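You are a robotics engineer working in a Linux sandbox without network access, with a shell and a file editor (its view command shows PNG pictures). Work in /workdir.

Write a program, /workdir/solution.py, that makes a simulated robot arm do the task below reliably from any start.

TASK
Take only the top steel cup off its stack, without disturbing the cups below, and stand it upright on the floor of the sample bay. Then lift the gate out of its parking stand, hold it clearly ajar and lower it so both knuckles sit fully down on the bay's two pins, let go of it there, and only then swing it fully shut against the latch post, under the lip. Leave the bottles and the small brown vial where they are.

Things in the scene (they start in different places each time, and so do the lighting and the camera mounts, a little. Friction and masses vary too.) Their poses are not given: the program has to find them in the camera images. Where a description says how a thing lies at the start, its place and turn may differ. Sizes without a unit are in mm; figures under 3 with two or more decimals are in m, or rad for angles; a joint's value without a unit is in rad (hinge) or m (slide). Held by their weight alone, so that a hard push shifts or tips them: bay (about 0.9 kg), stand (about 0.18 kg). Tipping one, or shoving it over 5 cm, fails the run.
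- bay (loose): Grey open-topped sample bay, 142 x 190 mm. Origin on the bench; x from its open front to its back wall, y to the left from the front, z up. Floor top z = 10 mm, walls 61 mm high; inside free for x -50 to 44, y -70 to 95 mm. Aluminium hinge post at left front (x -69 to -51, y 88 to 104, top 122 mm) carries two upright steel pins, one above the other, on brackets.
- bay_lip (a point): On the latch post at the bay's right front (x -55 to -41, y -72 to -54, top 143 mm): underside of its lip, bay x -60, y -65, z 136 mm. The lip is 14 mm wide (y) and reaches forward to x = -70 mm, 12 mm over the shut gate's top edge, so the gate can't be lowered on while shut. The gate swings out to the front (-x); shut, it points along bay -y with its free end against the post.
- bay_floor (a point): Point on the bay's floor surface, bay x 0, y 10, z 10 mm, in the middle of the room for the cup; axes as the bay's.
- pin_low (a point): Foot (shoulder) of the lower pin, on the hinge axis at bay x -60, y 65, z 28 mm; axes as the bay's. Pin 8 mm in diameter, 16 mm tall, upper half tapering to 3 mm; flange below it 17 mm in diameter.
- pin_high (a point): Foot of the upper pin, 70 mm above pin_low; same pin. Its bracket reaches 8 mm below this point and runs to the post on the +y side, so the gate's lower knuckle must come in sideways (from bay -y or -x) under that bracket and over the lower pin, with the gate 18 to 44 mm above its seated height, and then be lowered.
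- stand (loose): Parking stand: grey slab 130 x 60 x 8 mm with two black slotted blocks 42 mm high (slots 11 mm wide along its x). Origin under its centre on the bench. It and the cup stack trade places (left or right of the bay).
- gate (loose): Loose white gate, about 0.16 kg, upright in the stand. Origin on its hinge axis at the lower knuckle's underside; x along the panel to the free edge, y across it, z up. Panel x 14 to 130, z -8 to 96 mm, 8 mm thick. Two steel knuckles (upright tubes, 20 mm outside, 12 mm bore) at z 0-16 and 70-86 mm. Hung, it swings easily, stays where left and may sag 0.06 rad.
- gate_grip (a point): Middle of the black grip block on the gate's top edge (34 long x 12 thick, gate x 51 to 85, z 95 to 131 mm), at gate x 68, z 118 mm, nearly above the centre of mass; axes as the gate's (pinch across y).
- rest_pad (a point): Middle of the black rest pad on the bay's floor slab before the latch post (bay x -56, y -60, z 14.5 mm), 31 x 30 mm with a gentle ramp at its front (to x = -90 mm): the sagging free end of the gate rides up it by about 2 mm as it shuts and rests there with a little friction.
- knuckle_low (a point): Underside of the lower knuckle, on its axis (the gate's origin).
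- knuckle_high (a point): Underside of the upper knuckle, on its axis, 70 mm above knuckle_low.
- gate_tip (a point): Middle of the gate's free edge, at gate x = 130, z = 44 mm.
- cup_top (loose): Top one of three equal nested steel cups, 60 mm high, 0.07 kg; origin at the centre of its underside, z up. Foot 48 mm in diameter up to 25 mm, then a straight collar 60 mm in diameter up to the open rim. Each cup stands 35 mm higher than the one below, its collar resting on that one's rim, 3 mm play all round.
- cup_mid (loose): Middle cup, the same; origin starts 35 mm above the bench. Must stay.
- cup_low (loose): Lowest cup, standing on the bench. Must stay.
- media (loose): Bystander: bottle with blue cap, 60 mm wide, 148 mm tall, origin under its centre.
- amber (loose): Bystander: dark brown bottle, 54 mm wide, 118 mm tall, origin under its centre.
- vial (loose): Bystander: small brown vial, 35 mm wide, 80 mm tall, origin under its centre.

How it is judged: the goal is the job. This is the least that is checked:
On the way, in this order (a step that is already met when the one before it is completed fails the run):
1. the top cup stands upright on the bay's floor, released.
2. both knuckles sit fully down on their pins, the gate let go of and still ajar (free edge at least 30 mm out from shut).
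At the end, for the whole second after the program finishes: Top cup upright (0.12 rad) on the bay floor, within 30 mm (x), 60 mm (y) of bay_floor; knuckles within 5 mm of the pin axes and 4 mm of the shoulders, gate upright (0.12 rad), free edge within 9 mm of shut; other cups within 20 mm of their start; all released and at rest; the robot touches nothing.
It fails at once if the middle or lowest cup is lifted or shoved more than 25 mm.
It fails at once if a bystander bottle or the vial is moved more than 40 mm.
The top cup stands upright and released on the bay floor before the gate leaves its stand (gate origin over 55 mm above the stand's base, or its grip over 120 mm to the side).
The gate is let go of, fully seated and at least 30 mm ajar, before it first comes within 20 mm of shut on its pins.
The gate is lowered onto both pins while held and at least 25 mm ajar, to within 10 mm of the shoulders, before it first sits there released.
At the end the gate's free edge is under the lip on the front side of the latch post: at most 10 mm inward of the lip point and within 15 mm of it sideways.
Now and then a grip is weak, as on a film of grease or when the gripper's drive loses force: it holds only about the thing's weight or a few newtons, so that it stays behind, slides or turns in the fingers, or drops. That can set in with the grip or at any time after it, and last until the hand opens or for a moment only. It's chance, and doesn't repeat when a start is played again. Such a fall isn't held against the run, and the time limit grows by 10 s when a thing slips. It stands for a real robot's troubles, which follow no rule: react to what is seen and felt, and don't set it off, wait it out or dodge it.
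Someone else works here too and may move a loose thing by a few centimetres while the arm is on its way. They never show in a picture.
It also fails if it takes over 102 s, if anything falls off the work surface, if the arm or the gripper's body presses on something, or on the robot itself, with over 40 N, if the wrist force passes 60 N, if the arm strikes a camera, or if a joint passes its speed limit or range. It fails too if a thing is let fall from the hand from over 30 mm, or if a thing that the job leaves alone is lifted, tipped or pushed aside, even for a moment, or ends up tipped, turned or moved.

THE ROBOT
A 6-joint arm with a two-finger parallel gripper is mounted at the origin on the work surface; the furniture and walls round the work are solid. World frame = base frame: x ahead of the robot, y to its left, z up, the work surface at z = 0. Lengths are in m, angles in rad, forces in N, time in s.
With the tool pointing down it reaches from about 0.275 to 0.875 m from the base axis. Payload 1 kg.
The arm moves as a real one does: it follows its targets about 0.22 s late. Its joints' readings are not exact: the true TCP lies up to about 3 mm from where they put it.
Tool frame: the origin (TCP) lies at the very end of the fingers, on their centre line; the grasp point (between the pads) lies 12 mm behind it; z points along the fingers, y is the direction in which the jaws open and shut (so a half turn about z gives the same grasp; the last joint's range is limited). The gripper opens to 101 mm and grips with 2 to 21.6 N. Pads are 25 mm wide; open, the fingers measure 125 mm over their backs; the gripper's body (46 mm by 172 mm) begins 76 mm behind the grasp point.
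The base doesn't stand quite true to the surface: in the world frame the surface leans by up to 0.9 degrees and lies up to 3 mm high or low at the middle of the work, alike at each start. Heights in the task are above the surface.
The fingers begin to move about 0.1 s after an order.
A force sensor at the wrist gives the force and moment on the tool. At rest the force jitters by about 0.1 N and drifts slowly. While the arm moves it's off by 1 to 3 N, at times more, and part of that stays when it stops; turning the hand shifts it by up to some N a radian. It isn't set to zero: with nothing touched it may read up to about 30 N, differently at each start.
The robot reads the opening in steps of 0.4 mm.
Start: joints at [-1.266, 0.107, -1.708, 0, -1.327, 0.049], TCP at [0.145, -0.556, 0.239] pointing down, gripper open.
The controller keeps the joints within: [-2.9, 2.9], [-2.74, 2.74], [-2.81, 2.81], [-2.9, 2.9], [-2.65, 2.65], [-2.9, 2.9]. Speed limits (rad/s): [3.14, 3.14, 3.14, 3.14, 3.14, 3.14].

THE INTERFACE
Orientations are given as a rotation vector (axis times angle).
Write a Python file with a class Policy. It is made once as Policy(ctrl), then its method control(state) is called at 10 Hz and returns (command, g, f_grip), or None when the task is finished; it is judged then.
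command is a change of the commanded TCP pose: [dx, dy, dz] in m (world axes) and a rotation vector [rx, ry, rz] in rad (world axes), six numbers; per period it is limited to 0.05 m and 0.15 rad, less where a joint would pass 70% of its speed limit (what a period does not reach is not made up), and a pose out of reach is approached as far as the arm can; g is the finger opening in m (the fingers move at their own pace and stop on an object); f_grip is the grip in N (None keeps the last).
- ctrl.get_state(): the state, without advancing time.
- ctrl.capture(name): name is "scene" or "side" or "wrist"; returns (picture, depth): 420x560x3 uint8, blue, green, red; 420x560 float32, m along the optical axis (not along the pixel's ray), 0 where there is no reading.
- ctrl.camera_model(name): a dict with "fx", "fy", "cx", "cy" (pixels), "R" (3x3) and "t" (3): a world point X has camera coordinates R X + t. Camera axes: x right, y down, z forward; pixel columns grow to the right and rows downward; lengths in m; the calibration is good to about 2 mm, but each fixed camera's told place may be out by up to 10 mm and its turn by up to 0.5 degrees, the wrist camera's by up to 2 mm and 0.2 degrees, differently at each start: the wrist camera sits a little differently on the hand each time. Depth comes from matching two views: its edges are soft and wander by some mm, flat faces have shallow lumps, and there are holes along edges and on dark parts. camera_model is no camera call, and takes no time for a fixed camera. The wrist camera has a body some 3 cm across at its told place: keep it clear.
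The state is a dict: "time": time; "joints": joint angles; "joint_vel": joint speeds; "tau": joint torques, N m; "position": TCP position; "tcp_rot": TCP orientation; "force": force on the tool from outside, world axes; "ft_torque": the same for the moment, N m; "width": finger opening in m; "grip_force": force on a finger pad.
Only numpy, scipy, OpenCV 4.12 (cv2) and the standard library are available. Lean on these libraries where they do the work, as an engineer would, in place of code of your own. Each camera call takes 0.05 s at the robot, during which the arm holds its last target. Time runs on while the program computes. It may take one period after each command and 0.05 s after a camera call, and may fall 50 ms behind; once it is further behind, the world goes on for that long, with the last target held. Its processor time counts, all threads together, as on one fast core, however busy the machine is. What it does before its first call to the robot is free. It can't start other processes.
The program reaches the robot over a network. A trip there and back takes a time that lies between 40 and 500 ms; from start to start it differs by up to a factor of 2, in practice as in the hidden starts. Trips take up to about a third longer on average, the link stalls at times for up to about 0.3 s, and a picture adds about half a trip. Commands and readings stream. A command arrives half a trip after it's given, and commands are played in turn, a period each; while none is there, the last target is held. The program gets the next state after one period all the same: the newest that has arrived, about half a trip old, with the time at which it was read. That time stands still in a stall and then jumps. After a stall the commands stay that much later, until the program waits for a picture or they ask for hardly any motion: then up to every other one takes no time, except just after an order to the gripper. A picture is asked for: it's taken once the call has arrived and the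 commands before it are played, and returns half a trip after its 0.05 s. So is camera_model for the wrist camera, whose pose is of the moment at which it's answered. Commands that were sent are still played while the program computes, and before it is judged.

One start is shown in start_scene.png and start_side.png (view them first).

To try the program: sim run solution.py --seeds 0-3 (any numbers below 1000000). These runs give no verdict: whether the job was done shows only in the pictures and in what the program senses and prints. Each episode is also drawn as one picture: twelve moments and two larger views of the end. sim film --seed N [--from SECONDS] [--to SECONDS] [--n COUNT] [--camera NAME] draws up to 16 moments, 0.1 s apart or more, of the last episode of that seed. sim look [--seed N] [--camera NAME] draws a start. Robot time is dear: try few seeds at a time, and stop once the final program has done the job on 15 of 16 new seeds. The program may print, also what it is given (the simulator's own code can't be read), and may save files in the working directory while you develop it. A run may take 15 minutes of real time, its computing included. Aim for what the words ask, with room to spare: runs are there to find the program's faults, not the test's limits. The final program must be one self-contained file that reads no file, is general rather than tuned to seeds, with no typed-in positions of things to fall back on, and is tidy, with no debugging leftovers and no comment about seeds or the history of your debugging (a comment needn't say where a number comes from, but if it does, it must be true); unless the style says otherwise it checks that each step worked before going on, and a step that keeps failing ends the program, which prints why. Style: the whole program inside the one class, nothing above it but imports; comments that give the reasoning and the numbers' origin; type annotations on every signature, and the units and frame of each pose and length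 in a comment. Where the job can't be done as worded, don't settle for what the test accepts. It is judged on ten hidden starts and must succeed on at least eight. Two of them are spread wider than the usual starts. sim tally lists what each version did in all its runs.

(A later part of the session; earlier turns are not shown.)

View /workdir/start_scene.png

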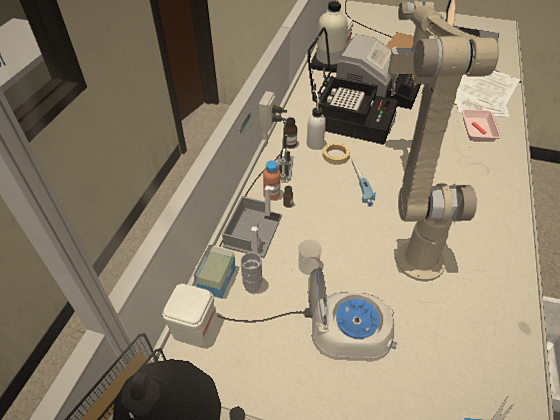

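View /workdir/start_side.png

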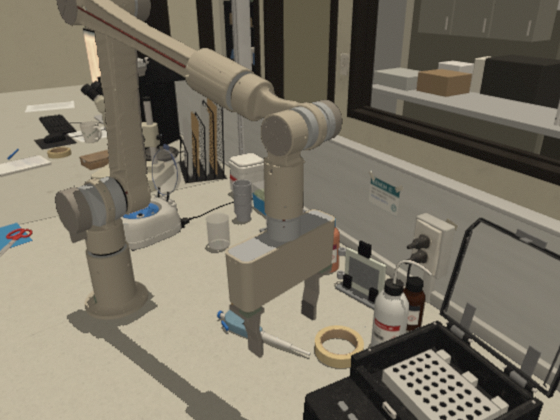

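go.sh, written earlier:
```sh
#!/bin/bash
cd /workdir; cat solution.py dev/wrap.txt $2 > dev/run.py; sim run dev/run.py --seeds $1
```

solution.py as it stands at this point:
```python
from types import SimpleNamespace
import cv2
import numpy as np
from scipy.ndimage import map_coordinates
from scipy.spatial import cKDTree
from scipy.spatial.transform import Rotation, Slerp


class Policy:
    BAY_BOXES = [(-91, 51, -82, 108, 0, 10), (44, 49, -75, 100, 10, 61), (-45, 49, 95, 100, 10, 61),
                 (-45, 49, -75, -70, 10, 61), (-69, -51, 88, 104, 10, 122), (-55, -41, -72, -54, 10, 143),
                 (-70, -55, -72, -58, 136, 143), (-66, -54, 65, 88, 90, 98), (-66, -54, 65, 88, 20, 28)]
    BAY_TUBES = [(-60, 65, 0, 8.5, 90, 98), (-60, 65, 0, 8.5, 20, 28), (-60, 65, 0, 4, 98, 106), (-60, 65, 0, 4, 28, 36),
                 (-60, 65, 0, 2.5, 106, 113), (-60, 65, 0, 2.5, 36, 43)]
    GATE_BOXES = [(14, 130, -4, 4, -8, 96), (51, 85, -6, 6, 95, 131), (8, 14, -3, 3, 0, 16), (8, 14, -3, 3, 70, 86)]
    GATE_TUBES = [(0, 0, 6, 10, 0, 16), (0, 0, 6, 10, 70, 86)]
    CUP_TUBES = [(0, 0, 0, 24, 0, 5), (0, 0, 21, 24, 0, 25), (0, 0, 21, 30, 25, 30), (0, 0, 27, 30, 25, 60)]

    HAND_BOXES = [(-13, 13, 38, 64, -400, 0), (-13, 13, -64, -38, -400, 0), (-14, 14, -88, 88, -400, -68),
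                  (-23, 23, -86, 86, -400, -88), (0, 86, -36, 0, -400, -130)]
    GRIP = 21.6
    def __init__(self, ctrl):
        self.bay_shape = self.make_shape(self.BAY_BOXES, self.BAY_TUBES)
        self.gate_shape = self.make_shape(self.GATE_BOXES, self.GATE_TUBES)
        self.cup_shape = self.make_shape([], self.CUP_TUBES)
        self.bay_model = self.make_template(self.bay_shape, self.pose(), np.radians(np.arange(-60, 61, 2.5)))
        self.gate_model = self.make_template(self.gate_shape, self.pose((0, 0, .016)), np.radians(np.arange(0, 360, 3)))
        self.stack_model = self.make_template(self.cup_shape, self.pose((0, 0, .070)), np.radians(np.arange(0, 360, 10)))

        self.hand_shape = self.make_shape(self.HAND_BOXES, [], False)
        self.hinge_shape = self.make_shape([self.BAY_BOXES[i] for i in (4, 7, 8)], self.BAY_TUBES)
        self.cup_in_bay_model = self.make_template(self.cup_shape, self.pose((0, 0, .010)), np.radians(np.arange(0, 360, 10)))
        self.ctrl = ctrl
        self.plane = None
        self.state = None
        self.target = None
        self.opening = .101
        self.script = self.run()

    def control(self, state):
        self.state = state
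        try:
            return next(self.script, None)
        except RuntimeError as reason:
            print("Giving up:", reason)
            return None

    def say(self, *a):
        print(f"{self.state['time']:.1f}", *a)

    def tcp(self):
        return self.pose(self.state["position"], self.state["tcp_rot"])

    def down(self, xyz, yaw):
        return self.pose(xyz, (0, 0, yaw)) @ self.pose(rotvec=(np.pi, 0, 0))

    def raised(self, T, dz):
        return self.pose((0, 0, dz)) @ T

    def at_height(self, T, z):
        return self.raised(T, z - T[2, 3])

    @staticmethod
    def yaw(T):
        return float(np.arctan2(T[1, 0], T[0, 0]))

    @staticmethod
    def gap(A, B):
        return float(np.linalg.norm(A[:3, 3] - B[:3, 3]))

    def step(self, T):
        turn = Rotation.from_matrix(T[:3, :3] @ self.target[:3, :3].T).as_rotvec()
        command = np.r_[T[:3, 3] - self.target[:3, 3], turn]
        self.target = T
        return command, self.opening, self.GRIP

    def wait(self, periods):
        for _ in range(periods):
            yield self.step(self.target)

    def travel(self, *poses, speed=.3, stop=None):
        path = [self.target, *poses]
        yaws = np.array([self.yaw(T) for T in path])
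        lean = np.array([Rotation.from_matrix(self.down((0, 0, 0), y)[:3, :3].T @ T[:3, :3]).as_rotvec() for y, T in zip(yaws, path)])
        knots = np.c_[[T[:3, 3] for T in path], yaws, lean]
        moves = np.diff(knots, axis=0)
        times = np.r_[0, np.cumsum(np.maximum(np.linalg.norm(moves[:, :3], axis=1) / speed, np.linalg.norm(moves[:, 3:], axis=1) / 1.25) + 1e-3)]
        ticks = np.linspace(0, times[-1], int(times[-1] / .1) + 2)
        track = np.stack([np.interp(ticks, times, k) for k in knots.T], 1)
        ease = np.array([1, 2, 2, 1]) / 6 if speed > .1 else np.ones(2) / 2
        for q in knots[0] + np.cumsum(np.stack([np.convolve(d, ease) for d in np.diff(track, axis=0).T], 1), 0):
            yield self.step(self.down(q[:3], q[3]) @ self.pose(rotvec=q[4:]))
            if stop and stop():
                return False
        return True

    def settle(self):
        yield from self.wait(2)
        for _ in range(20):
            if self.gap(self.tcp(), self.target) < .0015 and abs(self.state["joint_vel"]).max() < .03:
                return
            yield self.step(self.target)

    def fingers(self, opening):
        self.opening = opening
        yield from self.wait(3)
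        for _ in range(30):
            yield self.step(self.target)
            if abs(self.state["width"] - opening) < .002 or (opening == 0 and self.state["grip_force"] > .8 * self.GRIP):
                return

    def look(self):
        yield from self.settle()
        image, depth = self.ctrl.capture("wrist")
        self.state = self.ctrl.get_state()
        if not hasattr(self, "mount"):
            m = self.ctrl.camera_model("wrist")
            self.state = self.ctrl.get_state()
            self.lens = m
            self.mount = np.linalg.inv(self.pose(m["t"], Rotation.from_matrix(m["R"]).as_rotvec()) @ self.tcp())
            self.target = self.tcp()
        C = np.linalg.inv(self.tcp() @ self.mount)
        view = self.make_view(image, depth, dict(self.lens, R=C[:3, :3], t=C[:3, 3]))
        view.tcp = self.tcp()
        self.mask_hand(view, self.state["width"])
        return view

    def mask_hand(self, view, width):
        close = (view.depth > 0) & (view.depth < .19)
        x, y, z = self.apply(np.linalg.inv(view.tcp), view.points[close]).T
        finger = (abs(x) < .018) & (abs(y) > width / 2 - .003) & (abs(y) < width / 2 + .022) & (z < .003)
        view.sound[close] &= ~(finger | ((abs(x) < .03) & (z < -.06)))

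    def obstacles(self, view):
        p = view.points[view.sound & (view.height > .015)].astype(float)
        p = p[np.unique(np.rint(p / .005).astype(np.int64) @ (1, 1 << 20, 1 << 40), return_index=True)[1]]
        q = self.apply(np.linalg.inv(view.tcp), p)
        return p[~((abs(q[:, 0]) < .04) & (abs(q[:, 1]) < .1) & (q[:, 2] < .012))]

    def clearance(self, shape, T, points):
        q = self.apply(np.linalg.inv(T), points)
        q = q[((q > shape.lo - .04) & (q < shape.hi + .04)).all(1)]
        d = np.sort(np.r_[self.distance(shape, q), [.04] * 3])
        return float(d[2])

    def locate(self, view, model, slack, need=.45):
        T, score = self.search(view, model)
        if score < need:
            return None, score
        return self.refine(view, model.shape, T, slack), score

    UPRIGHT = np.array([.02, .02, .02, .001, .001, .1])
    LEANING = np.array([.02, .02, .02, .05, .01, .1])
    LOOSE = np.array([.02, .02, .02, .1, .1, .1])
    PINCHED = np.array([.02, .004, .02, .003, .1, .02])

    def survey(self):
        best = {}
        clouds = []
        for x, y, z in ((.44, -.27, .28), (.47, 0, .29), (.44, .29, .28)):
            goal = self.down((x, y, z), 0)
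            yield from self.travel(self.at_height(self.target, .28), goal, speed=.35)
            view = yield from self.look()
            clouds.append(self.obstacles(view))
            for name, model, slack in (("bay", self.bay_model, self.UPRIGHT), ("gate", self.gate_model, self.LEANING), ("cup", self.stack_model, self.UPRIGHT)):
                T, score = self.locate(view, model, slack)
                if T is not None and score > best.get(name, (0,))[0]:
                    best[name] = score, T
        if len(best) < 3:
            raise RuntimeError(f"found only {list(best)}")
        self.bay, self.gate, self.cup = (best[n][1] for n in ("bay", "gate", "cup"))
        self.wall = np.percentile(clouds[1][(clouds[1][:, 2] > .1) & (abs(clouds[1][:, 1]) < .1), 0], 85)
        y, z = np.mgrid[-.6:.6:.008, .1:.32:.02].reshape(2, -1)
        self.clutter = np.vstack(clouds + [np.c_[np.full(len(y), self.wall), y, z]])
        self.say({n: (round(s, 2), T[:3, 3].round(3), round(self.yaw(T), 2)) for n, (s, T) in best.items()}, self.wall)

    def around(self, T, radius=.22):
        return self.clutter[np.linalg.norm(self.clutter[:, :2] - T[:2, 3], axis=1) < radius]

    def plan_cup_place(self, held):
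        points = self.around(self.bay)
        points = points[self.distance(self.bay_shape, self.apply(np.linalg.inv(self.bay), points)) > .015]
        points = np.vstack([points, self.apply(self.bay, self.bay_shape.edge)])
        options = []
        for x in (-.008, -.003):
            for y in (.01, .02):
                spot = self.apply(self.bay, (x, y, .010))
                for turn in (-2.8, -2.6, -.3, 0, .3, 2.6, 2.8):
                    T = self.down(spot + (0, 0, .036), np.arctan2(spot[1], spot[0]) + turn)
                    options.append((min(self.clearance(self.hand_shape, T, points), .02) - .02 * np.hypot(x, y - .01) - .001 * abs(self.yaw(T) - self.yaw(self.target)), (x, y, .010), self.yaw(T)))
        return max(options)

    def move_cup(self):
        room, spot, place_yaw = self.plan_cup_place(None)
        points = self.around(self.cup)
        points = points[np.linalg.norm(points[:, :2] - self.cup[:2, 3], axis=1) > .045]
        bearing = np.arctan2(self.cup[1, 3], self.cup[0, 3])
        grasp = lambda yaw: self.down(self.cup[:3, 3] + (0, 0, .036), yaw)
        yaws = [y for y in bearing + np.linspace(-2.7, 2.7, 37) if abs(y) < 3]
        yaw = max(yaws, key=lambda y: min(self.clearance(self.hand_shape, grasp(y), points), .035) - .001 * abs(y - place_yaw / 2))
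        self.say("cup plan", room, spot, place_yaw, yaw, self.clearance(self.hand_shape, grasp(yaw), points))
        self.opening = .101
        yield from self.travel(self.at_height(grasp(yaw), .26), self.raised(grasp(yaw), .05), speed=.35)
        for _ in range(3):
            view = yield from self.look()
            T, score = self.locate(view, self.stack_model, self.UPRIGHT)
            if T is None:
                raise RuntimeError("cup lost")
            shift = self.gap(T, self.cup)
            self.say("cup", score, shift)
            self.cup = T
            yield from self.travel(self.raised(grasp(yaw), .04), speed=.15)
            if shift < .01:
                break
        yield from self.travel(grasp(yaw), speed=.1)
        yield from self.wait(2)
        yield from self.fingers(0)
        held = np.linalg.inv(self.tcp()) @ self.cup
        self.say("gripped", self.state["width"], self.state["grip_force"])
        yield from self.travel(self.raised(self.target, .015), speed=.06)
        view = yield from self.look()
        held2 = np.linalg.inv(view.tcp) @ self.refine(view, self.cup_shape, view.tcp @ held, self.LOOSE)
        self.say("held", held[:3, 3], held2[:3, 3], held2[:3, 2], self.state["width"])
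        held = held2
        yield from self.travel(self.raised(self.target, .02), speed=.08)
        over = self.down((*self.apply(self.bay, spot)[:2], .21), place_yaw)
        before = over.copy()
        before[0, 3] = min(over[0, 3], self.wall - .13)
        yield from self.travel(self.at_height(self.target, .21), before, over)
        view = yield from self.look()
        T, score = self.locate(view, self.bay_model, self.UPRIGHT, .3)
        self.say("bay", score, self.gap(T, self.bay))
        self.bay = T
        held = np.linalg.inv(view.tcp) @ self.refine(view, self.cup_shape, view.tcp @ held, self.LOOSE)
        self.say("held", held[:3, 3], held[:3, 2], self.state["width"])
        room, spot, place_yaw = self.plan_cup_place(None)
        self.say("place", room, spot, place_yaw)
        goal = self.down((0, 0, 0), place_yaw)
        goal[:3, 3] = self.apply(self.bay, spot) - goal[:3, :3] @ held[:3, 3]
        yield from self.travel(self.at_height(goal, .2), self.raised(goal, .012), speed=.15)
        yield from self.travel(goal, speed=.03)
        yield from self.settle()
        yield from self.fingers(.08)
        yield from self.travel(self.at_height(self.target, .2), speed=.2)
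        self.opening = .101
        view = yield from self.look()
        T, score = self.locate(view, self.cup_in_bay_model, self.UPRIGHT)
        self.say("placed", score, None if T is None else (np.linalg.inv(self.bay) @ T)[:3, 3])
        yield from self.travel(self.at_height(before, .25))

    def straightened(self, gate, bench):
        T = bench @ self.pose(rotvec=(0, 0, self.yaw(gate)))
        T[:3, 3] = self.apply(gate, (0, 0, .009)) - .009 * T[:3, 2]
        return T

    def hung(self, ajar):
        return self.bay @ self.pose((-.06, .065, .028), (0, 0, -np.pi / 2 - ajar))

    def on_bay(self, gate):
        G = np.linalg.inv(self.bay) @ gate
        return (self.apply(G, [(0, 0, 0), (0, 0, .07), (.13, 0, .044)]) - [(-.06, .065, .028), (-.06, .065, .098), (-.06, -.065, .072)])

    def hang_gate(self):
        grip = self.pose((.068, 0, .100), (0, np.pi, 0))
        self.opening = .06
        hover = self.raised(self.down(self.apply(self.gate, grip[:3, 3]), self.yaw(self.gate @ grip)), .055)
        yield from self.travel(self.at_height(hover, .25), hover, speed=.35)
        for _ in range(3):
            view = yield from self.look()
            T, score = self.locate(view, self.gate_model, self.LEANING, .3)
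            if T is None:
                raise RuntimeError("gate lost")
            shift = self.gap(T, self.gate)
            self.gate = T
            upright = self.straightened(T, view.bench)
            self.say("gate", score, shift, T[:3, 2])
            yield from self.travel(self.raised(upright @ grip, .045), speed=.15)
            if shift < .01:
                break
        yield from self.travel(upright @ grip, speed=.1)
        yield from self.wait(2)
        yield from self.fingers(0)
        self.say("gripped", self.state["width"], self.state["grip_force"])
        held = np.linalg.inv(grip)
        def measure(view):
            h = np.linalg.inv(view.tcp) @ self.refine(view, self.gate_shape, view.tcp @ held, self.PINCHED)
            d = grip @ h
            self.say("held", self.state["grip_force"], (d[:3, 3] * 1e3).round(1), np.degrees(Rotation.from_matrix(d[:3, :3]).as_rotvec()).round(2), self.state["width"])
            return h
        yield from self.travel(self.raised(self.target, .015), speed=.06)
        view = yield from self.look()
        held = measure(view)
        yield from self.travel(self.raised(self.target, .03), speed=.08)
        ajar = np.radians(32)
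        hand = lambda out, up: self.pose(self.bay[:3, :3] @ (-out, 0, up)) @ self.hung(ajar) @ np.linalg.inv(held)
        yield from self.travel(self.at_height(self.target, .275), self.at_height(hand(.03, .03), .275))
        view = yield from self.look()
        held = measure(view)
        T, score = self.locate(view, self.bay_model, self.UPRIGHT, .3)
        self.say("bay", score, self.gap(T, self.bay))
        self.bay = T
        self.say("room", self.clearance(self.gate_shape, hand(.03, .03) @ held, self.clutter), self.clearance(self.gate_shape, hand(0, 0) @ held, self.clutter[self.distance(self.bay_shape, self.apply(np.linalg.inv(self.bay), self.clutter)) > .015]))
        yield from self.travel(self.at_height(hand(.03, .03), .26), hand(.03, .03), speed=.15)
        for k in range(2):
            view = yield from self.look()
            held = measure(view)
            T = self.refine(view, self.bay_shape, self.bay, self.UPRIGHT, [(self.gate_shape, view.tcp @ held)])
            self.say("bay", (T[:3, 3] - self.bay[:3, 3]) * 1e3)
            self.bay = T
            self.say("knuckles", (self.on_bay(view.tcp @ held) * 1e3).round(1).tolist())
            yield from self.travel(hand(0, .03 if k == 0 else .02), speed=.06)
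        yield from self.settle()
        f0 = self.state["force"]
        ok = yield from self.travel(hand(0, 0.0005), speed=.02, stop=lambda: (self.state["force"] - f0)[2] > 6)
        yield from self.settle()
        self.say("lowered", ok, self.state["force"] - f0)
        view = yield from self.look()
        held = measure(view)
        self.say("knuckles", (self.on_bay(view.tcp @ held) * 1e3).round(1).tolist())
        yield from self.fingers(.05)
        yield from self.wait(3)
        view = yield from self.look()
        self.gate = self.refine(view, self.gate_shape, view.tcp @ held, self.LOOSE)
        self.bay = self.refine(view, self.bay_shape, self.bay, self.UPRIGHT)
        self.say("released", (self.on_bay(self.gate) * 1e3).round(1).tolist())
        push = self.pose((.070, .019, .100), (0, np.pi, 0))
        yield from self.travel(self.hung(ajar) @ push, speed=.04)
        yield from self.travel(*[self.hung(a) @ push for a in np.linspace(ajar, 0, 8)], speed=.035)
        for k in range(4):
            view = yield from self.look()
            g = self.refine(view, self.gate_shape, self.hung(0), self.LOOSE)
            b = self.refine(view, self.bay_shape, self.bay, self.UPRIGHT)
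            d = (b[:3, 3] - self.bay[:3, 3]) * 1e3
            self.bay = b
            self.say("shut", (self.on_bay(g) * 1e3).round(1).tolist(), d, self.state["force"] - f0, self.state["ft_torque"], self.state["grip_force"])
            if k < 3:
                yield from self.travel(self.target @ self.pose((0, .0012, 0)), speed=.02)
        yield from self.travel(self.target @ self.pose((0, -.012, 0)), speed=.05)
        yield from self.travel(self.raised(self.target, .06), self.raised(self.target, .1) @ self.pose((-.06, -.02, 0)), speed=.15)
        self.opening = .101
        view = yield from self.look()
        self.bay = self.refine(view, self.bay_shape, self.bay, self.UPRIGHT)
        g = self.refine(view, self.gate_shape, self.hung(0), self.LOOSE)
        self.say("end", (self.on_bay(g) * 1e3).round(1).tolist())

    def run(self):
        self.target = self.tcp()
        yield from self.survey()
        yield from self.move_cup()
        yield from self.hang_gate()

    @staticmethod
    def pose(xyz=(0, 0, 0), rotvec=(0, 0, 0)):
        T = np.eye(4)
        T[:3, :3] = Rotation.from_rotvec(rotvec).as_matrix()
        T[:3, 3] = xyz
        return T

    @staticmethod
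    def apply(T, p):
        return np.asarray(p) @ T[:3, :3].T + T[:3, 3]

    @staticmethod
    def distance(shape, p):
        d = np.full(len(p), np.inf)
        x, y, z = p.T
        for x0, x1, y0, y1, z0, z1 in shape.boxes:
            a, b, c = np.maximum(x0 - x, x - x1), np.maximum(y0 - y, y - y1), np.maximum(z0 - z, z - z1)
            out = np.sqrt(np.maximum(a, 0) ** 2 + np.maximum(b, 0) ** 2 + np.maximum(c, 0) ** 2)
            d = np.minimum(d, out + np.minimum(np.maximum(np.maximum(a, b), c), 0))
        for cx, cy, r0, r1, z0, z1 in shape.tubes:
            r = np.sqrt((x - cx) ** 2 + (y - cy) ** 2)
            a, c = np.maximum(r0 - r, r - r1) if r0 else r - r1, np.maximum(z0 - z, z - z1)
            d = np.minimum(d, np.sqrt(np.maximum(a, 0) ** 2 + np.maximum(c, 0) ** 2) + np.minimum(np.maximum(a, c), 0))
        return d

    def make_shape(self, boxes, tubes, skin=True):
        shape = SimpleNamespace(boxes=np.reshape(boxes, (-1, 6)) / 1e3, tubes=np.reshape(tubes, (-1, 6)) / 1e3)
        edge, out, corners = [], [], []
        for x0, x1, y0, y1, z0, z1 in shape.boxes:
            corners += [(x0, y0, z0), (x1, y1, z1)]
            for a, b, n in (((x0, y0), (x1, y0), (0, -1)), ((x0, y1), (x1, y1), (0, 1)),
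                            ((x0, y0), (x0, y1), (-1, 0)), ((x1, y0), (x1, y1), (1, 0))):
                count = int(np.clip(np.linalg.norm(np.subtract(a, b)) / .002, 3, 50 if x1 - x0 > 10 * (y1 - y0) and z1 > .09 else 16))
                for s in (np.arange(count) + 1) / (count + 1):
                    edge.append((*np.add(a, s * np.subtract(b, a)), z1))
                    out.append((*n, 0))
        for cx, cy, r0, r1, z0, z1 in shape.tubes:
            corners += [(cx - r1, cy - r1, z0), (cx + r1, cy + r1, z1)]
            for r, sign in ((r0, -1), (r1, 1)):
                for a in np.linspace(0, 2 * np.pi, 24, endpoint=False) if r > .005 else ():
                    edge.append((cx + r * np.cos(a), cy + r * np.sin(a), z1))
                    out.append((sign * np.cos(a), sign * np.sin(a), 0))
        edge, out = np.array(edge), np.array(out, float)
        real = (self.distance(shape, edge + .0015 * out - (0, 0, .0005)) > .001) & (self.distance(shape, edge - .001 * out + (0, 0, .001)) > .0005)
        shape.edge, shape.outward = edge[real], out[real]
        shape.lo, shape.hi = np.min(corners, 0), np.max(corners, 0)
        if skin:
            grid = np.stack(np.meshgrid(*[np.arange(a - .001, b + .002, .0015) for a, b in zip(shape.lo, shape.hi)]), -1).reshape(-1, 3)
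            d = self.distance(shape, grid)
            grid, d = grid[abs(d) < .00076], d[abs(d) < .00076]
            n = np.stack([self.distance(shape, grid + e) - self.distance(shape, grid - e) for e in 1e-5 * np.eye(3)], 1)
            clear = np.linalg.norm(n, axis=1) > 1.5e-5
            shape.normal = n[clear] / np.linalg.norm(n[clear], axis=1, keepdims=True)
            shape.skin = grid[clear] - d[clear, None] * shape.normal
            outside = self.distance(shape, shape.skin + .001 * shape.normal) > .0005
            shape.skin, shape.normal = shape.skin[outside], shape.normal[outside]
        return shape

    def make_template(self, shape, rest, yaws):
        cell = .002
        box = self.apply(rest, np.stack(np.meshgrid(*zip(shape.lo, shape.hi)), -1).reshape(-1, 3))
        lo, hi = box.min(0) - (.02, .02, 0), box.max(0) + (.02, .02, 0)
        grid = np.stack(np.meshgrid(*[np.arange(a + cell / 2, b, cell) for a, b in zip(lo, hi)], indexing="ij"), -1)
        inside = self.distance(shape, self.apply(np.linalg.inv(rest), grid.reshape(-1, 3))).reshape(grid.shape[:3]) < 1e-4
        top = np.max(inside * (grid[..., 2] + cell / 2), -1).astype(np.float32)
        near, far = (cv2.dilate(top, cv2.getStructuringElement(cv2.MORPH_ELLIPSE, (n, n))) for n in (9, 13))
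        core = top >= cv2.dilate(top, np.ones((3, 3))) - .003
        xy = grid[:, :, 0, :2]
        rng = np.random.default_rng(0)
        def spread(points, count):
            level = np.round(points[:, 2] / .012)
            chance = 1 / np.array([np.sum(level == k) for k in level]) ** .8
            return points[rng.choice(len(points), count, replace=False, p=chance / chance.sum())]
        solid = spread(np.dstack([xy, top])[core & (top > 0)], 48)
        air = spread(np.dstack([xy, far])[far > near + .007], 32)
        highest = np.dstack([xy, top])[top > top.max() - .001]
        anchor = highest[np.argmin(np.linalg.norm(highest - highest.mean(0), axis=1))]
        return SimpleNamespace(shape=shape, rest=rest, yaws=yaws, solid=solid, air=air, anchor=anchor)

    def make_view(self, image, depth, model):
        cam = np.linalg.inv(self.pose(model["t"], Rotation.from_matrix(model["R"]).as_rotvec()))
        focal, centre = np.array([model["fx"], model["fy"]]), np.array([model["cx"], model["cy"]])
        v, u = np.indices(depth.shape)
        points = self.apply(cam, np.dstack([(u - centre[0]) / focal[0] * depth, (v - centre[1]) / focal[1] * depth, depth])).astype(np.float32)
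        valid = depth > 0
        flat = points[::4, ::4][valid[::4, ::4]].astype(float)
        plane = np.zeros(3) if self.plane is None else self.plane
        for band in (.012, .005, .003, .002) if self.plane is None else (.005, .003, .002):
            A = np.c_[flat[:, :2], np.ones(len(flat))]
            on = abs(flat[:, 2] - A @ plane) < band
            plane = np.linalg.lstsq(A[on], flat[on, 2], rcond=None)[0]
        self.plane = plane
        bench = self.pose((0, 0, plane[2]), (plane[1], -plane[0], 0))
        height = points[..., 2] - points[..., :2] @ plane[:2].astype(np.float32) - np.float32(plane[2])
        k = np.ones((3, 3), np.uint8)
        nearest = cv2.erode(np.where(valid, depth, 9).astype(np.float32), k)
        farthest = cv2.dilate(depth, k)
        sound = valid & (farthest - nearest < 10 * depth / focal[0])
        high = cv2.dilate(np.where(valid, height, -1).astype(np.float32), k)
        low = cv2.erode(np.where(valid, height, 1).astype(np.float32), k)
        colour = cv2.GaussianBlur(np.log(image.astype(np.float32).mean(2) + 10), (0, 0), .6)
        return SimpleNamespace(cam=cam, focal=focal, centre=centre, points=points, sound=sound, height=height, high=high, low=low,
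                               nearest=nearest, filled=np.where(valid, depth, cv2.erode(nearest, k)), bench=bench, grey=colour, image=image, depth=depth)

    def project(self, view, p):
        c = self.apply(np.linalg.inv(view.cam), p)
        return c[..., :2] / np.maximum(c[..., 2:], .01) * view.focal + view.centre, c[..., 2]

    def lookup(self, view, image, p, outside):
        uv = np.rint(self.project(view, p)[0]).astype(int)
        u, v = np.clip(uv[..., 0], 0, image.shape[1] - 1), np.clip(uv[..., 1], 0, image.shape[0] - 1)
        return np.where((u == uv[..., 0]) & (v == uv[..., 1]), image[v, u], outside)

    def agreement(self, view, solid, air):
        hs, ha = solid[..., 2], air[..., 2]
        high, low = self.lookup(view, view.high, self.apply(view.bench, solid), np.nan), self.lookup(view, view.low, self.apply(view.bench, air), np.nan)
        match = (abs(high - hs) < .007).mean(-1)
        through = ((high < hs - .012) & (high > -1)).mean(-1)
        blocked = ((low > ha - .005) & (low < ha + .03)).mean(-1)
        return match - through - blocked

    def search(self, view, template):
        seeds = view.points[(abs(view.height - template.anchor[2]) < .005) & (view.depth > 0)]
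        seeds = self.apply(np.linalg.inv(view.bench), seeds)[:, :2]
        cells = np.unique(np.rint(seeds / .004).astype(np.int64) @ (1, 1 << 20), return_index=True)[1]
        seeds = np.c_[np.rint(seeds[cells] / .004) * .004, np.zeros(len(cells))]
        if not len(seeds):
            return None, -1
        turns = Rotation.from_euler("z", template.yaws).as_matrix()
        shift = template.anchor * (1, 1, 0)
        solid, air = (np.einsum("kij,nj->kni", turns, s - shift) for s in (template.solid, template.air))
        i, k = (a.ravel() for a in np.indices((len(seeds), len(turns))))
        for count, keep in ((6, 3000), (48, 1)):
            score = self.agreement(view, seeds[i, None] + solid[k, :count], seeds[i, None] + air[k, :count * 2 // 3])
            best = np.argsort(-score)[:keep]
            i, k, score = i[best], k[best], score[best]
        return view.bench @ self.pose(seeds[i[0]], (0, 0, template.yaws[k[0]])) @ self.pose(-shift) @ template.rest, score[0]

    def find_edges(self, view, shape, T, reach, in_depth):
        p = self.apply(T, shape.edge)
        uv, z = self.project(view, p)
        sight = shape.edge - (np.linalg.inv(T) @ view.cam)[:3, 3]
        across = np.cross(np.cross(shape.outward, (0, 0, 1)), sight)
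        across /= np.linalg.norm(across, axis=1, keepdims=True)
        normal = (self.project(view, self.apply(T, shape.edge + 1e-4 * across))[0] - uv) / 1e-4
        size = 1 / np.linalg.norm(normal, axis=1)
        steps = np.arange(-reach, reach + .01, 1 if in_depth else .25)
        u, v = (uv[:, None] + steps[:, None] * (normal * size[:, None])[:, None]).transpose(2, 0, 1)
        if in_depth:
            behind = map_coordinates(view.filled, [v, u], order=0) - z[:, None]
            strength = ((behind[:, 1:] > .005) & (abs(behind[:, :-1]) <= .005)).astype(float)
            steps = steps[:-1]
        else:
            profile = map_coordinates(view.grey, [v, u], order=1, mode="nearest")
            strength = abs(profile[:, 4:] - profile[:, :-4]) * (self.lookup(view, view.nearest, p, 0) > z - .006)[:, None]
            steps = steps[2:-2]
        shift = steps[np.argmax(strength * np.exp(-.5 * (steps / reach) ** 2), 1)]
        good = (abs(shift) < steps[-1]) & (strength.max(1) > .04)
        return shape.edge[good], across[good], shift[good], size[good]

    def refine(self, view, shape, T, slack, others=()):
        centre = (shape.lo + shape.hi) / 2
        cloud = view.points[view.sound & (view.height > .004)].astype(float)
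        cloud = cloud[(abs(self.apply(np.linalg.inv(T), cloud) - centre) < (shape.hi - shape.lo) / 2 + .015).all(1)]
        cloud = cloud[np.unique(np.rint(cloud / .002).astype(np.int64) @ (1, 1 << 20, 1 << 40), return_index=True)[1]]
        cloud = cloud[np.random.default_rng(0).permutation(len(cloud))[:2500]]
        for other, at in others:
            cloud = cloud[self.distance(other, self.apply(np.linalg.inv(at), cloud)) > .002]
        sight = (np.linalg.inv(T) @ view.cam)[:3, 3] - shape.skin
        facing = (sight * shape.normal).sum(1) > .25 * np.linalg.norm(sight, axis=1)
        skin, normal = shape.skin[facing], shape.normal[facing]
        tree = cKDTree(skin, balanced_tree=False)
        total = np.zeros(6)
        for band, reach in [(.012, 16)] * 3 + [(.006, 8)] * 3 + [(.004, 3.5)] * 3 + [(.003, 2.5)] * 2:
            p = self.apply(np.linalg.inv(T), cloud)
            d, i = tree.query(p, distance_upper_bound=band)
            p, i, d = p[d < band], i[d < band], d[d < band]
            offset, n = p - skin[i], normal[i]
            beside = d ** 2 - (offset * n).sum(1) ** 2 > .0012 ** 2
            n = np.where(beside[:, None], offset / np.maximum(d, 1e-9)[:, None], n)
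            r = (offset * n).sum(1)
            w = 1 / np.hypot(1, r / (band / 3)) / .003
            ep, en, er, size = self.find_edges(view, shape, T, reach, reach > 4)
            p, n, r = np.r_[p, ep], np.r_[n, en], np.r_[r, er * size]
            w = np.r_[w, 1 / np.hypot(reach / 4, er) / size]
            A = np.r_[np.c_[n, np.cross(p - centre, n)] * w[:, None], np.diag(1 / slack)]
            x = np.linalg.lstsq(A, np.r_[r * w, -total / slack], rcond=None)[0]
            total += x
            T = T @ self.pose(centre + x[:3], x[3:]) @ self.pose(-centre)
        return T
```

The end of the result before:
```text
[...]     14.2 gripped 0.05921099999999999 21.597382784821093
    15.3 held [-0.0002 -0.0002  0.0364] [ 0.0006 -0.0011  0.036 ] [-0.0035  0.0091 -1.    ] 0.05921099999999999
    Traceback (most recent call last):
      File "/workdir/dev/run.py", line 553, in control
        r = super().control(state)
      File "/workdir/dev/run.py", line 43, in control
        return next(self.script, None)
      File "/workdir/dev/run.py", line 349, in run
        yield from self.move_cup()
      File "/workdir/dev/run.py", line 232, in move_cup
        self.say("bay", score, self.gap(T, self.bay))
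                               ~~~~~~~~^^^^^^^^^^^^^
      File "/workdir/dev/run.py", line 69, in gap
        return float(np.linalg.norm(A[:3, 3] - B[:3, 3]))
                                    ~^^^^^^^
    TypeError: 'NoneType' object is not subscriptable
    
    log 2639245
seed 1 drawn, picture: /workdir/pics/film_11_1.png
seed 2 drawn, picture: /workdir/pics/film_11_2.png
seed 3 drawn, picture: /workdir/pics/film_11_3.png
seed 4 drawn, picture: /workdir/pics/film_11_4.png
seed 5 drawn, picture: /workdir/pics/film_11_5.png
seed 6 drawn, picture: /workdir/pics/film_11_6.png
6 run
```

```bash
cd /workdir; cp solution.py dev/proto.py; cat > solution.py <<'E'
from collections.abc import Callable, Generator, Sequence
from types import SimpleNamespace

import cv2
import numpy as np
from scipy.ndimage import map_coordinates
from scipy.spatial import cKDTree
from scipy.spatial.transform import Rotation


class Policy:
    """Stand the top cup in the bay, hang the gate on its pins, let go, and push it shut.

    Everything is measured with the wrist camera, by fitting box-and-tube models to its pictures.
    The last look before each contact is taken from close by, with the held part and its goal in
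    the same picture, so that the errors of the joint readings and the camera mount cancel.

    The task is a script of generators that yield one command per period. A step whose check fails
    raises Setback; its stage then starts again from what is seen, and gives up after ATTEMPTS.

    Units: m, rad, N and s, except in the shape tables, which are in mm. A pose is a 4x4 matrix,
    in the world frame unless its comment names another. "Height" is measured from the bench.
    """

    class Setback(Exception):
        """A step's check failed; the message says why."""

    # Shapes in mm, each in its own frame as the task defines it. Boxes are (x0, x1, y0, y1, z0, z1),
    # upright tubes (x, y, inner radius, outer radius, z0, z1). Sizes come from the task's text; what
    # it leaves out (slab outline, wall thicknesses, brackets, webs) was read off wrist pictures.
    BAY_BOXES = [
        (-91, 51, -82, 108, 0, 10),  # slab
        (44, 49, -75, 100, 10, 61), (-45, 49, 95, 100, 10, 61), (-45, 49, -75, -70, 10, 61),  # walls
        (-69, -51, 88, 104, 10, 122),  # hinge post
        (-66, -54, 65, 88, 20, 28), (-66, -54, 65, 88, 90, 98),  # brackets
        (-55, -41, -72, -54, 10, 143), (-70, -55, -72, -58, 136, 143),  # latch post and lip
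    ]
    BAY_TUBES = [
        (-60, 65, 0, 8.5, 20, 28), (-60, 65, 0, 8.5, 90, 98),  # flanges
        (-60, 65, 0, 3.5, 28, 42), (-60, 65, 0, 3.5, 98, 112),  # pins, with the taper averaged out
    ]
    GATE_BOXES = [
        (14, 130, -4, 4, -8, 96), (51, 85, -6, 6, 95, 131),  # panel and grip block
        (8, 14, -3, 3, 0, 16), (8, 14, -3, 3, 70, 86),  # webs to the knuckles
    ]
    GATE_TUBES = [(0, 0, 6, 10, 0, 16), (0, 0, 6, 10, 70, 86)]
    CUP_TUBES = [(0, 0, 0, 24, 0, 5), (0, 0, 21, 24, 0, 25), (0, 0, 21, 30, 25, 30), (0, 0, 27, 30, 25, 60)]

    # Points from the task's text, in m.
    PINS = np.array([(-0.060, 0.065, 0.028), (-0.060, 0.065, 0.098)])  # shoulders, bay frame
    KNUCKLES = np.array([(0, 0, 0), (0, 0, 0.070)])  # undersides, gate frame
    GATE_CORNER = (0.130, 0, 0.096)  # top of the free edge, gate frame
    GATE_GRIP = (0.068, 0, 0.118)  # middle of the grip block, gate frame
    CUP_SPOT = np.array([-0.003, 0.010, 0.010])  # middle of the free floor (x -50 to 44 mm), bay frame

    # TCP positions (m, world) from which three pictures cover the bench in front of the arm.
    SURVEY = ((0.44, -0.27, 0.28), (0.47, 0.0, 0.29), (0.44, 0.29, 0.28))
    CRUISE_Z = 0.26  # m, world: the empty hand crosses the bench above all that stands on it
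    CARRY_Z = 0.168  # m, world: a carried part's underside passes 20 mm over the 148 mm bottle
    MAX_TWIST = 2.8  # rad: the last joint's 2.9, less a margin
    FULL_GRIP = 21.6  # N: the gripper's most; neither part is fragile
    ATTEMPTS = 4

    # How far a fit may leave its first guess: x, y, z (m) and turns about them (rad), part's frame.
    STANDING = np.array([0.02, 0.02, 0.02, 0.001, 0.001, 0.1])
    FREE = np.array([0.02, 0.02, 0.02, 0.1, 0.1, 0.1])

    def __init__(self, ctrl: object) -> None:
        """Build the models; this is free, as it comes before the first call to the robot."""
        self.ctrl = ctrl
        # A part's stated start: the top cup two steps of 35 mm up; the gate's origin 16 mm up, as
        # its panel reaches 8 mm below that and stands on an 8 mm slab; the bay open to the arm.
        self.bay = self.make_part("bay", self.BAY_BOXES, self.BAY_TUBES, 0.0, self.STANDING)
        self.gate = self.make_part("gate", self.GATE_BOXES, self.GATE_TUBES, 0.016, self.FREE)
        self.cup = self.make_part("cup", [], self.CUP_TUBES, 0.070, self.FREE)
        self.state: dict = {}
        self.target = np.eye(4)  # commanded TCP pose
        self.opening, self.squeeze = 0.101, self.FULL_GRIP  # finger orders, m and N
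        self.grasp: SimpleNamespace | None = None  # what is in the hand, and how
        self.lens: dict | None = None  # wrist camera's intrinsics, pixels
        self.mount = np.eye(4)  # wrist camera's pose, tool frame
        self.plane: np.ndarray | None = None  # bench: z = plane . (x, y, 1), m, world
        self.clutter = np.zeros((0, 3))  # all that was seen standing on the bench, m, world
        self.background = self.clutter  # the same before the last pick, without the picked part
        self.wall_x = np.inf  # m, world
        self.stack = np.eye(4)  # pose of the top cup while it was on its stack
        self.script = self.run()

    def control(self, state: dict) -> tuple[np.ndarray, float, float] | None:
        """Give the script's next command, or None when it has ended."""
        self.state = state
        return next(self.script, None)

    # ---------------------------------------------------------------- the task

    def run(self) -> Generator:
        """Do the stages in order, repeating one whose check fails."""
        self.target = self.tcp()
        for stage in (self.survey, self.move_cup, self.hang_gate, self.shut_gate):
            for _ in range(self.ATTEMPTS):
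                try:
                    yield from stage()
                    break
                except self.Setback as reason:
                    print(f"{self.state['time']:.1f} s, {stage.__name__}: {reason}")
            else:
                print(f"Giving up: {stage.__name__} failed {self.ATTEMPTS} times, for the reasons above.")
                return
        print("Done: the cup is in the bay and the gate is hung and shut.")

    def survey(self) -> Generator:
        """Find the three parts and the wall, keeping the best sighting of each part."""
        parts = (self.bay, self.gate, self.cup)
        best = dict.fromkeys((part.name for part in parts), 0.45)  # other things score under 0.4
        for spot in self.SURVEY:
            yield from self.cruise(self.down(spot, 0.0), spot[2])
            view = yield from self.look()
            for part in parts:
                guess, score = self.search(view, part)
                if score > best[part.name]:
                    best[part.name], part.pose = score, self.refine(view, part, guess, part.slack)
        missing = [part.name for part in parts if part.pose is None]
        if missing:
            raise self.Setback(f"could not find: {', '.join(missing)}")
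        self.stack = self.cup.pose
        # The wall is the farthest tall thing behind the bay.
        x = self.clutter[(self.clutter[:, 2] > 0.1) & (abs(self.clutter[:, 1] - self.bay.pose[1, 3]) < 0.1), 0]
        self.wall_x = float(np.median(x[x > np.percentile(x, 98) - 0.015]))

    def move_cup(self) -> Generator:
        """Take the top cup and stand it on the bay's floor."""
        cup = self.cup
        if self.grasp is None:
            if cup.pose is None:
                yield from self.find_fallen(cup)
            if self.cup_is_placed():
                return
            if self.lean(cup.pose) > 0.5:
                yield from self.stand_cup_up()
            yield from self.take(cup, self.cup_grasp, 0.060, 0.101)
            yield from self.test_lift()
            # The foot is 25 mm deep in the cup below: draw it out slowly.
            yield from self.travel(self.raised(self.target, 0.02), speed=0.08)
        yield from self.carry(self.cup_placement())
        # Look from above the posts, and again 20 mm above the floor, in case the cup has slid.
        view = yield from self.look()
        self.check_grasp(view)
        self.follow(view, self.bay)
        goal = self.cup_placement()
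        yield from self.travel(self.at_z(goal, self.target[2, 3]), speed=0.15)
        yield from self.travel(self.raised(goal, 0.02), speed=0.15)
        view = yield from self.look()
        self.check_grasp(view)
        goal = self.raised(self.target, -self.height_above(cup, self.bay.pose[2, 3] + self.CUP_SPOT[2]))
        yield from self.travel(goal, speed=0.04)
        yield from self.release(0.076)
        yield from self.travel(self.at_z(self.target, 0.19), speed=0.25)
        view = yield from self.look()
        self.follow(view, self.bay)
        self.follow(view, cup)
        if not self.cup_is_placed():
            raise self.Setback("the cup does not stand where it should")

    def cup_is_placed(self) -> bool:
        """Whether the cup stands on the floor, well inside the room that the task allows it."""
        off = self.relative(self.bay.pose, self.cup.pose)[:3, 3] - self.CUP_SPOT  # m, bay frame
        return bool((abs(off) < (0.02, 0.045, 0.005)).all() and self.lean(self.cup.pose) < 0.1)

    def cup_grasp(self) -> np.ndarray:
        """TCP pose on an upright cup's collar, turned to keep the hand clear of its neighbours."""
        # Fingertips 36 mm up the cup: 24 mm of pad on the collar, 11 mm above the next cup's rim.
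        spot = self.apply(self.cup.pose, (0, 0, 0.036))
        points = self.obstacles(spot)
        points = points[np.linalg.norm(points[:, :2] - spot[:2], axis=1) > 0.042]
        options = [self.twisted(spot, twist) for twist in np.linspace(-self.MAX_TWIST, self.MAX_TWIST, 29)]
        effort = [0.002 * abs(self.twist(T) - self.twist(self.target)) for T in options]
        return self.roomiest(options, effort, self.make_hand(0.101), points)

    def cup_placement(self) -> np.ndarray:
        """TCP pose that stands the held cup in the bay."""
        # The camera goes to the arm's side: there it is clear of the wall and sees both posts.
        options, effort = [], []
        for shift in ((0, 0, 0), (-0.007, 0, 0), (0, 0.012, 0), (-0.007, 0.012, 0), (0, -0.012, 0)):
            spot = self.apply(self.bay.pose, self.CUP_SPOT + shift)
            for twist in (-self.MAX_TWIST, self.MAX_TWIST):
                T = self.twisted(spot, twist)
                T[:3, 3] -= T[:3, :3] @ self.grasp.pose[:3, 3]
                options.append(T)
                effort.append(0.2 * np.linalg.norm(shift) + 0.001 * abs(twist - self.twist(self.target)))
        points = np.vstack([self.obstacles(spot, self.bay), self.apply(self.bay.pose, self.bay.edge)])
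        return self.roomiest(options, effort, self.make_hand(0.076), points)

    def hang_gate(self) -> Generator:
        """Take the gate, lower it ajar onto both pins and let go of it."""
        gate = self.gate
        if self.grasp is None:
            if gate.pose is None:
                yield from self.find_fallen(gate)
            if self.lean(gate.pose) > 0.6:
                yield from self.stand_gate_up()
            else:
                yield from self.take(gate, self.gate_grasp, 0.012, 0.06)
                yield from self.test_lift()
        off = self.knuckle_offsets()
        if np.linalg.norm(off[0, :2]) < 0.02 and off[0, 2] < 0.046:
            ajar = max(self.ajar(), 0.4)  # already under the upper bracket: it must not be lifted out
        else:
            ajar = yield from self.bring_gate_to_hinge()
        # 30 mm up is the middle of the 18 to 44 mm window between the lower pin and the upper bracket.
        for _ in range(3):
            yield from self.travel(self.gate_carried(ajar, 0, 0.030), speed=0.06)
            view = yield from self.look()
            self.check_grasp(view)
            self.follow(view, self.bay)
            # The tapered tips catch a bore that is up to 4.5 mm off; half of that is accepted.
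            if np.linalg.norm(self.knuckle_offsets()[:, :2], axis=1).max() < 0.0022:
                break
        else:
            raise self.Setback("the knuckles do not line up with the pins")
        yield from self.travel(self.gate_carried(ajar, 0, 0.021), speed=0.06)
        for _ in range(2):
            yield from self.travel(self.gate_carried(ajar, 0, 0.0003), speed=0.02, stop=self.push_exceeds(6.0))
            view = yield from self.look()
            self.check_grasp(view)
            self.follow(view, self.bay)
            if self.gate_is_seated():
                break
        else:
            raise self.Setback("the gate does not go down on its pins")
        yield from self.release(0.056)
        yield from self.wait(4)  # it sags on the pins before it is at rest
        view = yield from self.look()
        self.follow(view, gate)
        if not self.gate_is_seated():
            raise self.Setback("the gate did not stay seated when let go")

    def bring_gate_to_hinge(self) -> Generator:
        """Carry the gate to 30 mm in front of the pins, at the entry height; return its angle ajar."""
        # A 20 mm knuckle passes a 17 mm flange with 11 mm to spare when their axes are 30 mm apart.
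        yield from self.travel(self.raised(self.target, 0.03), speed=0.08, stop=self.push_exceeds(8.0))
        yield from self.carry(self.gate_carried(self.choose_ajar(), 0.03, 0.03))
        view = yield from self.look()
        self.check_grasp(view)
        self.follow(view, self.bay)
        ajar = self.choose_ajar()
        entry = self.gate_carried(ajar, 0.03, 0.03)
        yield from self.travel(self.at_z(entry, self.target[2, 3]), speed=0.15)
        yield from self.travel(entry, speed=0.15)
        for _ in range(2):
            view = yield from self.look()
            self.check_grasp(view)
            self.follow(view, self.bay)
            entry = self.gate_carried(ajar, 0.03, 0.03)
            if self.gap(entry, self.target) < 0.005:
                break
            yield from self.travel(entry, speed=0.08)
        return ajar

    def choose_ajar(self) -> float:
        """Angle (rad) at which to hang the gate: near 0.6, unless the vial or other clutter is there."""
        # The least, 0.4 rad, puts the free edge 50 mm out, against the 30 mm that are asked for.
        angles = np.linspace(0.4, 0.9, 6)
        points = self.obstacles(self.bay.pose[:3, 3], self.bay)
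        swing = np.minimum.accumulate([self.clearance(self.gate, self.hung(a), points) for a in angles])
        entry = [self.clearance(self.gate, self.hung(a, 0.03, 0.03), points) for a in angles]
        return float(angles[np.argmax(np.minimum(swing, entry) - 0.02 * abs(angles - 0.6))])

    def gate_grasp(self) -> np.ndarray:
        """TCP pose across the grip block, with the camera over the knuckles if the wrist allows."""
        gate = self.gate.pose
        if self.lean(gate) < 0.12:
            # In its 11 mm slots the 8 mm panel leans by up to 0.09 rad. The closing fingers turn it
            # upright about the slots' middle, gate z = 9 mm, so aim at where the block will be then.
            pivot = self.apply(gate, (0, 0, 0.009))
            gate = self.bench() @ self.pose(turn=(0, 0, self.yaw(gate)))
            gate[:3, 3] = pivot - 0.009 * gate[:3, 2]
        # Fingertips 5 mm above the block's foot leave the most length to slide before it is lost.
        T = gate @ self.pose((self.GATE_GRIP[0], 0, 0.100), (0, np.pi, 0))
        return T if abs(self.twist(T)) < self.MAX_TWIST else T @ self.pose(turn=(0, 0, np.pi))

    def shut_gate(self) -> Generator:
        """Push the released gate round with one finger of the open hand until it meets the post."""
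        # An open hand cannot drag the light bay along, as a grip slightly off the true arc would.
        # TCP in the gate's frame, with the front pad just touching the 12 mm block.
        opening = 0.056
        push = self.pose((self.GATE_GRIP[0] + 0.002, opening / 2 - 0.006, 0.100), (0, np.pi, 0))
        if self.gate.pose is None:
            yield from self.find_fallen(self.gate)
        if not self.gate_is_seated():
            raise self.Setback("the gate is not on its pins")
        ajar = self.ajar()
        astride = self.hung(ajar) @ push @ self.pose((0, -0.012, 0))
        if self.gap(astride, self.target) > 0.025 or abs(self.twist(astride) - self.twist(self.target)) > 0.3:
            yield from self.travel(self.at_z(self.target, max(self.target[2, 3], astride[2, 3] + 0.06)), speed=0.15)
            self.opening = opening
            yield from self.travel(self.raised(astride, 0.06))
            yield from self.travel(astride, speed=0.1)
        yield from self.travel(*[self.hung(a) @ push for a in np.linspace(ajar, 0.02, 8)], speed=0.035)
        view = yield from self.look()
        self.gate.pose = self.hung(0.02)
        self.follow(view, self.bay)
        self.follow(view, self.gate)
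        # Shut, the panel is 1 mm from the post, and the block moves about half as far as the free
        # edge. Creep on until the pad feels the post, at most 3 mm past where that is expected.
        left = max(self.ajar() * 0.130 + 0.001, 0.0) / 2 + 0.003  # m
        yield from self.travel(self.target @ self.pose((0, left, 0)), speed=0.0025, stop=self.pad_is_pressed)
        yield from self.wait(3)
        yield from self.travel(self.target @ self.pose((0, -0.012, 0)), speed=0.05)
        # Rise clear of the block, then move to where the camera sees both hinge and latch.
        yield from self.travel(self.raised(self.target, 0.05),
                               self.raised(self.target, 0.09) @ self.pose((-0.03, -0.01, 0)), speed=0.15)
        view = yield from self.look()
        self.follow(view, self.bay)
        self.follow(view, self.gate)
        if not self.gate_is_seated() or abs(self.ajar()) * 0.130 > 0.004:  # the task allows 9 mm
            raise self.Setback("the gate is not fully shut")

    def hung(self, ajar: float, out: float = 0.0, up: float = 0.0) -> np.ndarray:
        """Gate's pose when `ajar` rad open, `out` m in front of the pins and `up` m above its seat."""
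        return self.bay.pose @ self.pose(self.PINS[0] + (-out, 0, up), (0, 0, -np.pi / 2 - ajar))

    def gate_carried(self, ajar: float, out: float, up: float) -> np.ndarray:
        """TCP pose that puts the gate, as it now sits in the fingers, at hung(ajar, out, up)."""
        return self.hung(ajar, out, up) @ np.linalg.inv(self.grasp.pose)

    def knuckle_offsets(self) -> np.ndarray:
        """Each knuckle's offset from its pin's shoulder, m, bay frame."""
        return self.apply(self.relative(self.bay.pose, self.gate.pose), self.KNUCKLES) - self.PINS

    def gate_is_seated(self) -> bool:
        """Whether both knuckles are down on the shoulders, and round their pins rather than beside them."""
        off = self.knuckle_offsets()
        # The lower knuckle is hidden under the upper one, so its place is the less certain.
        return bool((abs(off[:, 2]) < 0.002).all() and (np.linalg.norm(off[:, :2], axis=1) < (0.009, 0.0045)).all())

    def ajar(self) -> float:
        """Angle (rad) by which the gate's free edge stands out from shut."""
        x, y, _ = self.apply(self.relative(self.bay.pose, self.gate.pose), self.GATE_CORNER) - self.PINS[1]
        return float(np.arctan2(-x, -y))

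    # ---------------------------------------------------------------- holding things

    def take(self, part: SimpleNamespace, plan: Callable[[], np.ndarray], width: float, opening: float) -> Generator:
        """Close on a part `width` m wide at the TCP pose plan(), coming in `opening` m open."""
        back = self.pose((0, 0, -0.05))  # tool frame: the fingertips clear the part's top by 19 mm or more
        self.opening = opening
        yield from self.cruise(plan() @ back, self.CRUISE_Z)
        # The part may have been moved meanwhile: go down only after a look from right above it.
        for _ in range(4):
            view = yield from self.look()
            self.follow(view, part)
            goal = plan()
            ready = self.gap(goal @ back, self.target) < 0.012 and abs(self.twist(goal) - self.twist(self.target)) < 0.3
            yield from self.travel(goal @ back, speed=0.1)
            if ready:
                break
        else:
            raise self.Setback(f"the {part.name} does not keep still")
        self.background = self.obstacles(goal[:3, 3], part, np.inf)
        blocked = self.push_exceeds(10.0)
        yield from self.travel(goal, speed=0.1, stop=blocked)
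        yield from self.settle()
        if blocked():
            yield from self.travel(goal @ back, speed=0.1)
            raise self.Setback(f"the fingers met something on the way to the {part.name}")
        self.opening = 0.0
        for _ in range(25):
            yield from self.wait(1)
            if self.state["width"] < width + 0.003:
                break
        yield from self.wait(2)
        if abs(self.state["width"] - width) > 0.004 or self.state["grip_force"] < self.squeeze / 2:
            yield from self.release(opening)
            raise self.Setback(f"no firm grip on the {part.name}")
        self.grasp = SimpleNamespace(part=part, width=width, opening=opening, pose=self.relative(goal, part.pose))

    def test_lift(self) -> Generator:
        """Lift by 15 mm, too little to leave the stack or the slots; put the part back if it lags."""
        part, opening = self.grasp.part, self.grasp.opening
        start = part.pose[2, 3]
        yield from self.travel(self.raised(self.target, 0.015), speed=0.06)
        view = yield from self.look()
        self.check_grasp(view)
        risen = part.pose[2, 3] - start
        if risen < 0.011:
            yield from self.travel(self.raised(self.target, -risen), speed=0.05)
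            part.pose = self.raised(part.pose, -risen)
            yield from self.release(opening)
            raise self.Setback(f"the {part.name} slid in the fingers")

    def carry(self, goal: np.ndarray) -> Generator:
        """Carry the held part over everything on the bench to above the TCP pose `goal`."""
        part = self.grasp.part
        part.pose = self.target @ self.grasp.pose
        z = self.target[2, 3] - self.height_above(part, self.CARRY_Z)
        yield from self.travel(self.at_z(self.target, z), speed=0.15)
        yield from self.cruise(self.at_z(goal, z), z, speed=0.25)

    def check_grasp(self, view: SimpleNamespace) -> None:
        """Measure how the held part now sits in the fingers."""
        grasp, part = self.grasp, self.grasp.part
        # Flat pads let a part slide, and turn about the jaws' axis, but hardly turn otherwise.
        slack = np.r_[self.FREE[:3], 0.005 + 0.1 * grasp.pose[1, :3] ** 2]
        pose = self.refine(view, part, view.tcp @ grasp.pose, slack)
        if self.support(view, part, pose)[1] < 0.85:
            pads = np.array([0, 0, -0.012])  # grasp point, m, tool frame
            slipped = [view.tcp @ self.pose(pads + (0, 0, slide), (0, turn, 0)) @ self.pose(-pads) @ grasp.pose
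                       for slide in (0, 0.008, 0.016, 0.024) for turn in np.linspace(-0.75, 0.75, 11)]
            pose = self.best_fit(view, part, [pose] + slipped, slack)
        if pose is None:
            if self.state["grip_force"] < 0.3:  # nothing between the pads
                self.lose_part()
            raise self.Setback(f"cannot make out the {part.name} in the hand")
        grasp.pose, part.pose = self.relative(view.tcp, pose), pose

    def lose_part(self) -> None:
        """Note that the held part is gone and has to be looked for."""
        part = self.grasp.part
        self.opening, self.squeeze = self.grasp.opening, self.FULL_GRIP
        self.grasp = part.pose = None
        raise self.Setback(f"the {part.name} slipped out of the hand")

    def release(self, opening: float) -> Generator:
        """Once the arm is at rest, open the fingers to `opening` m."""
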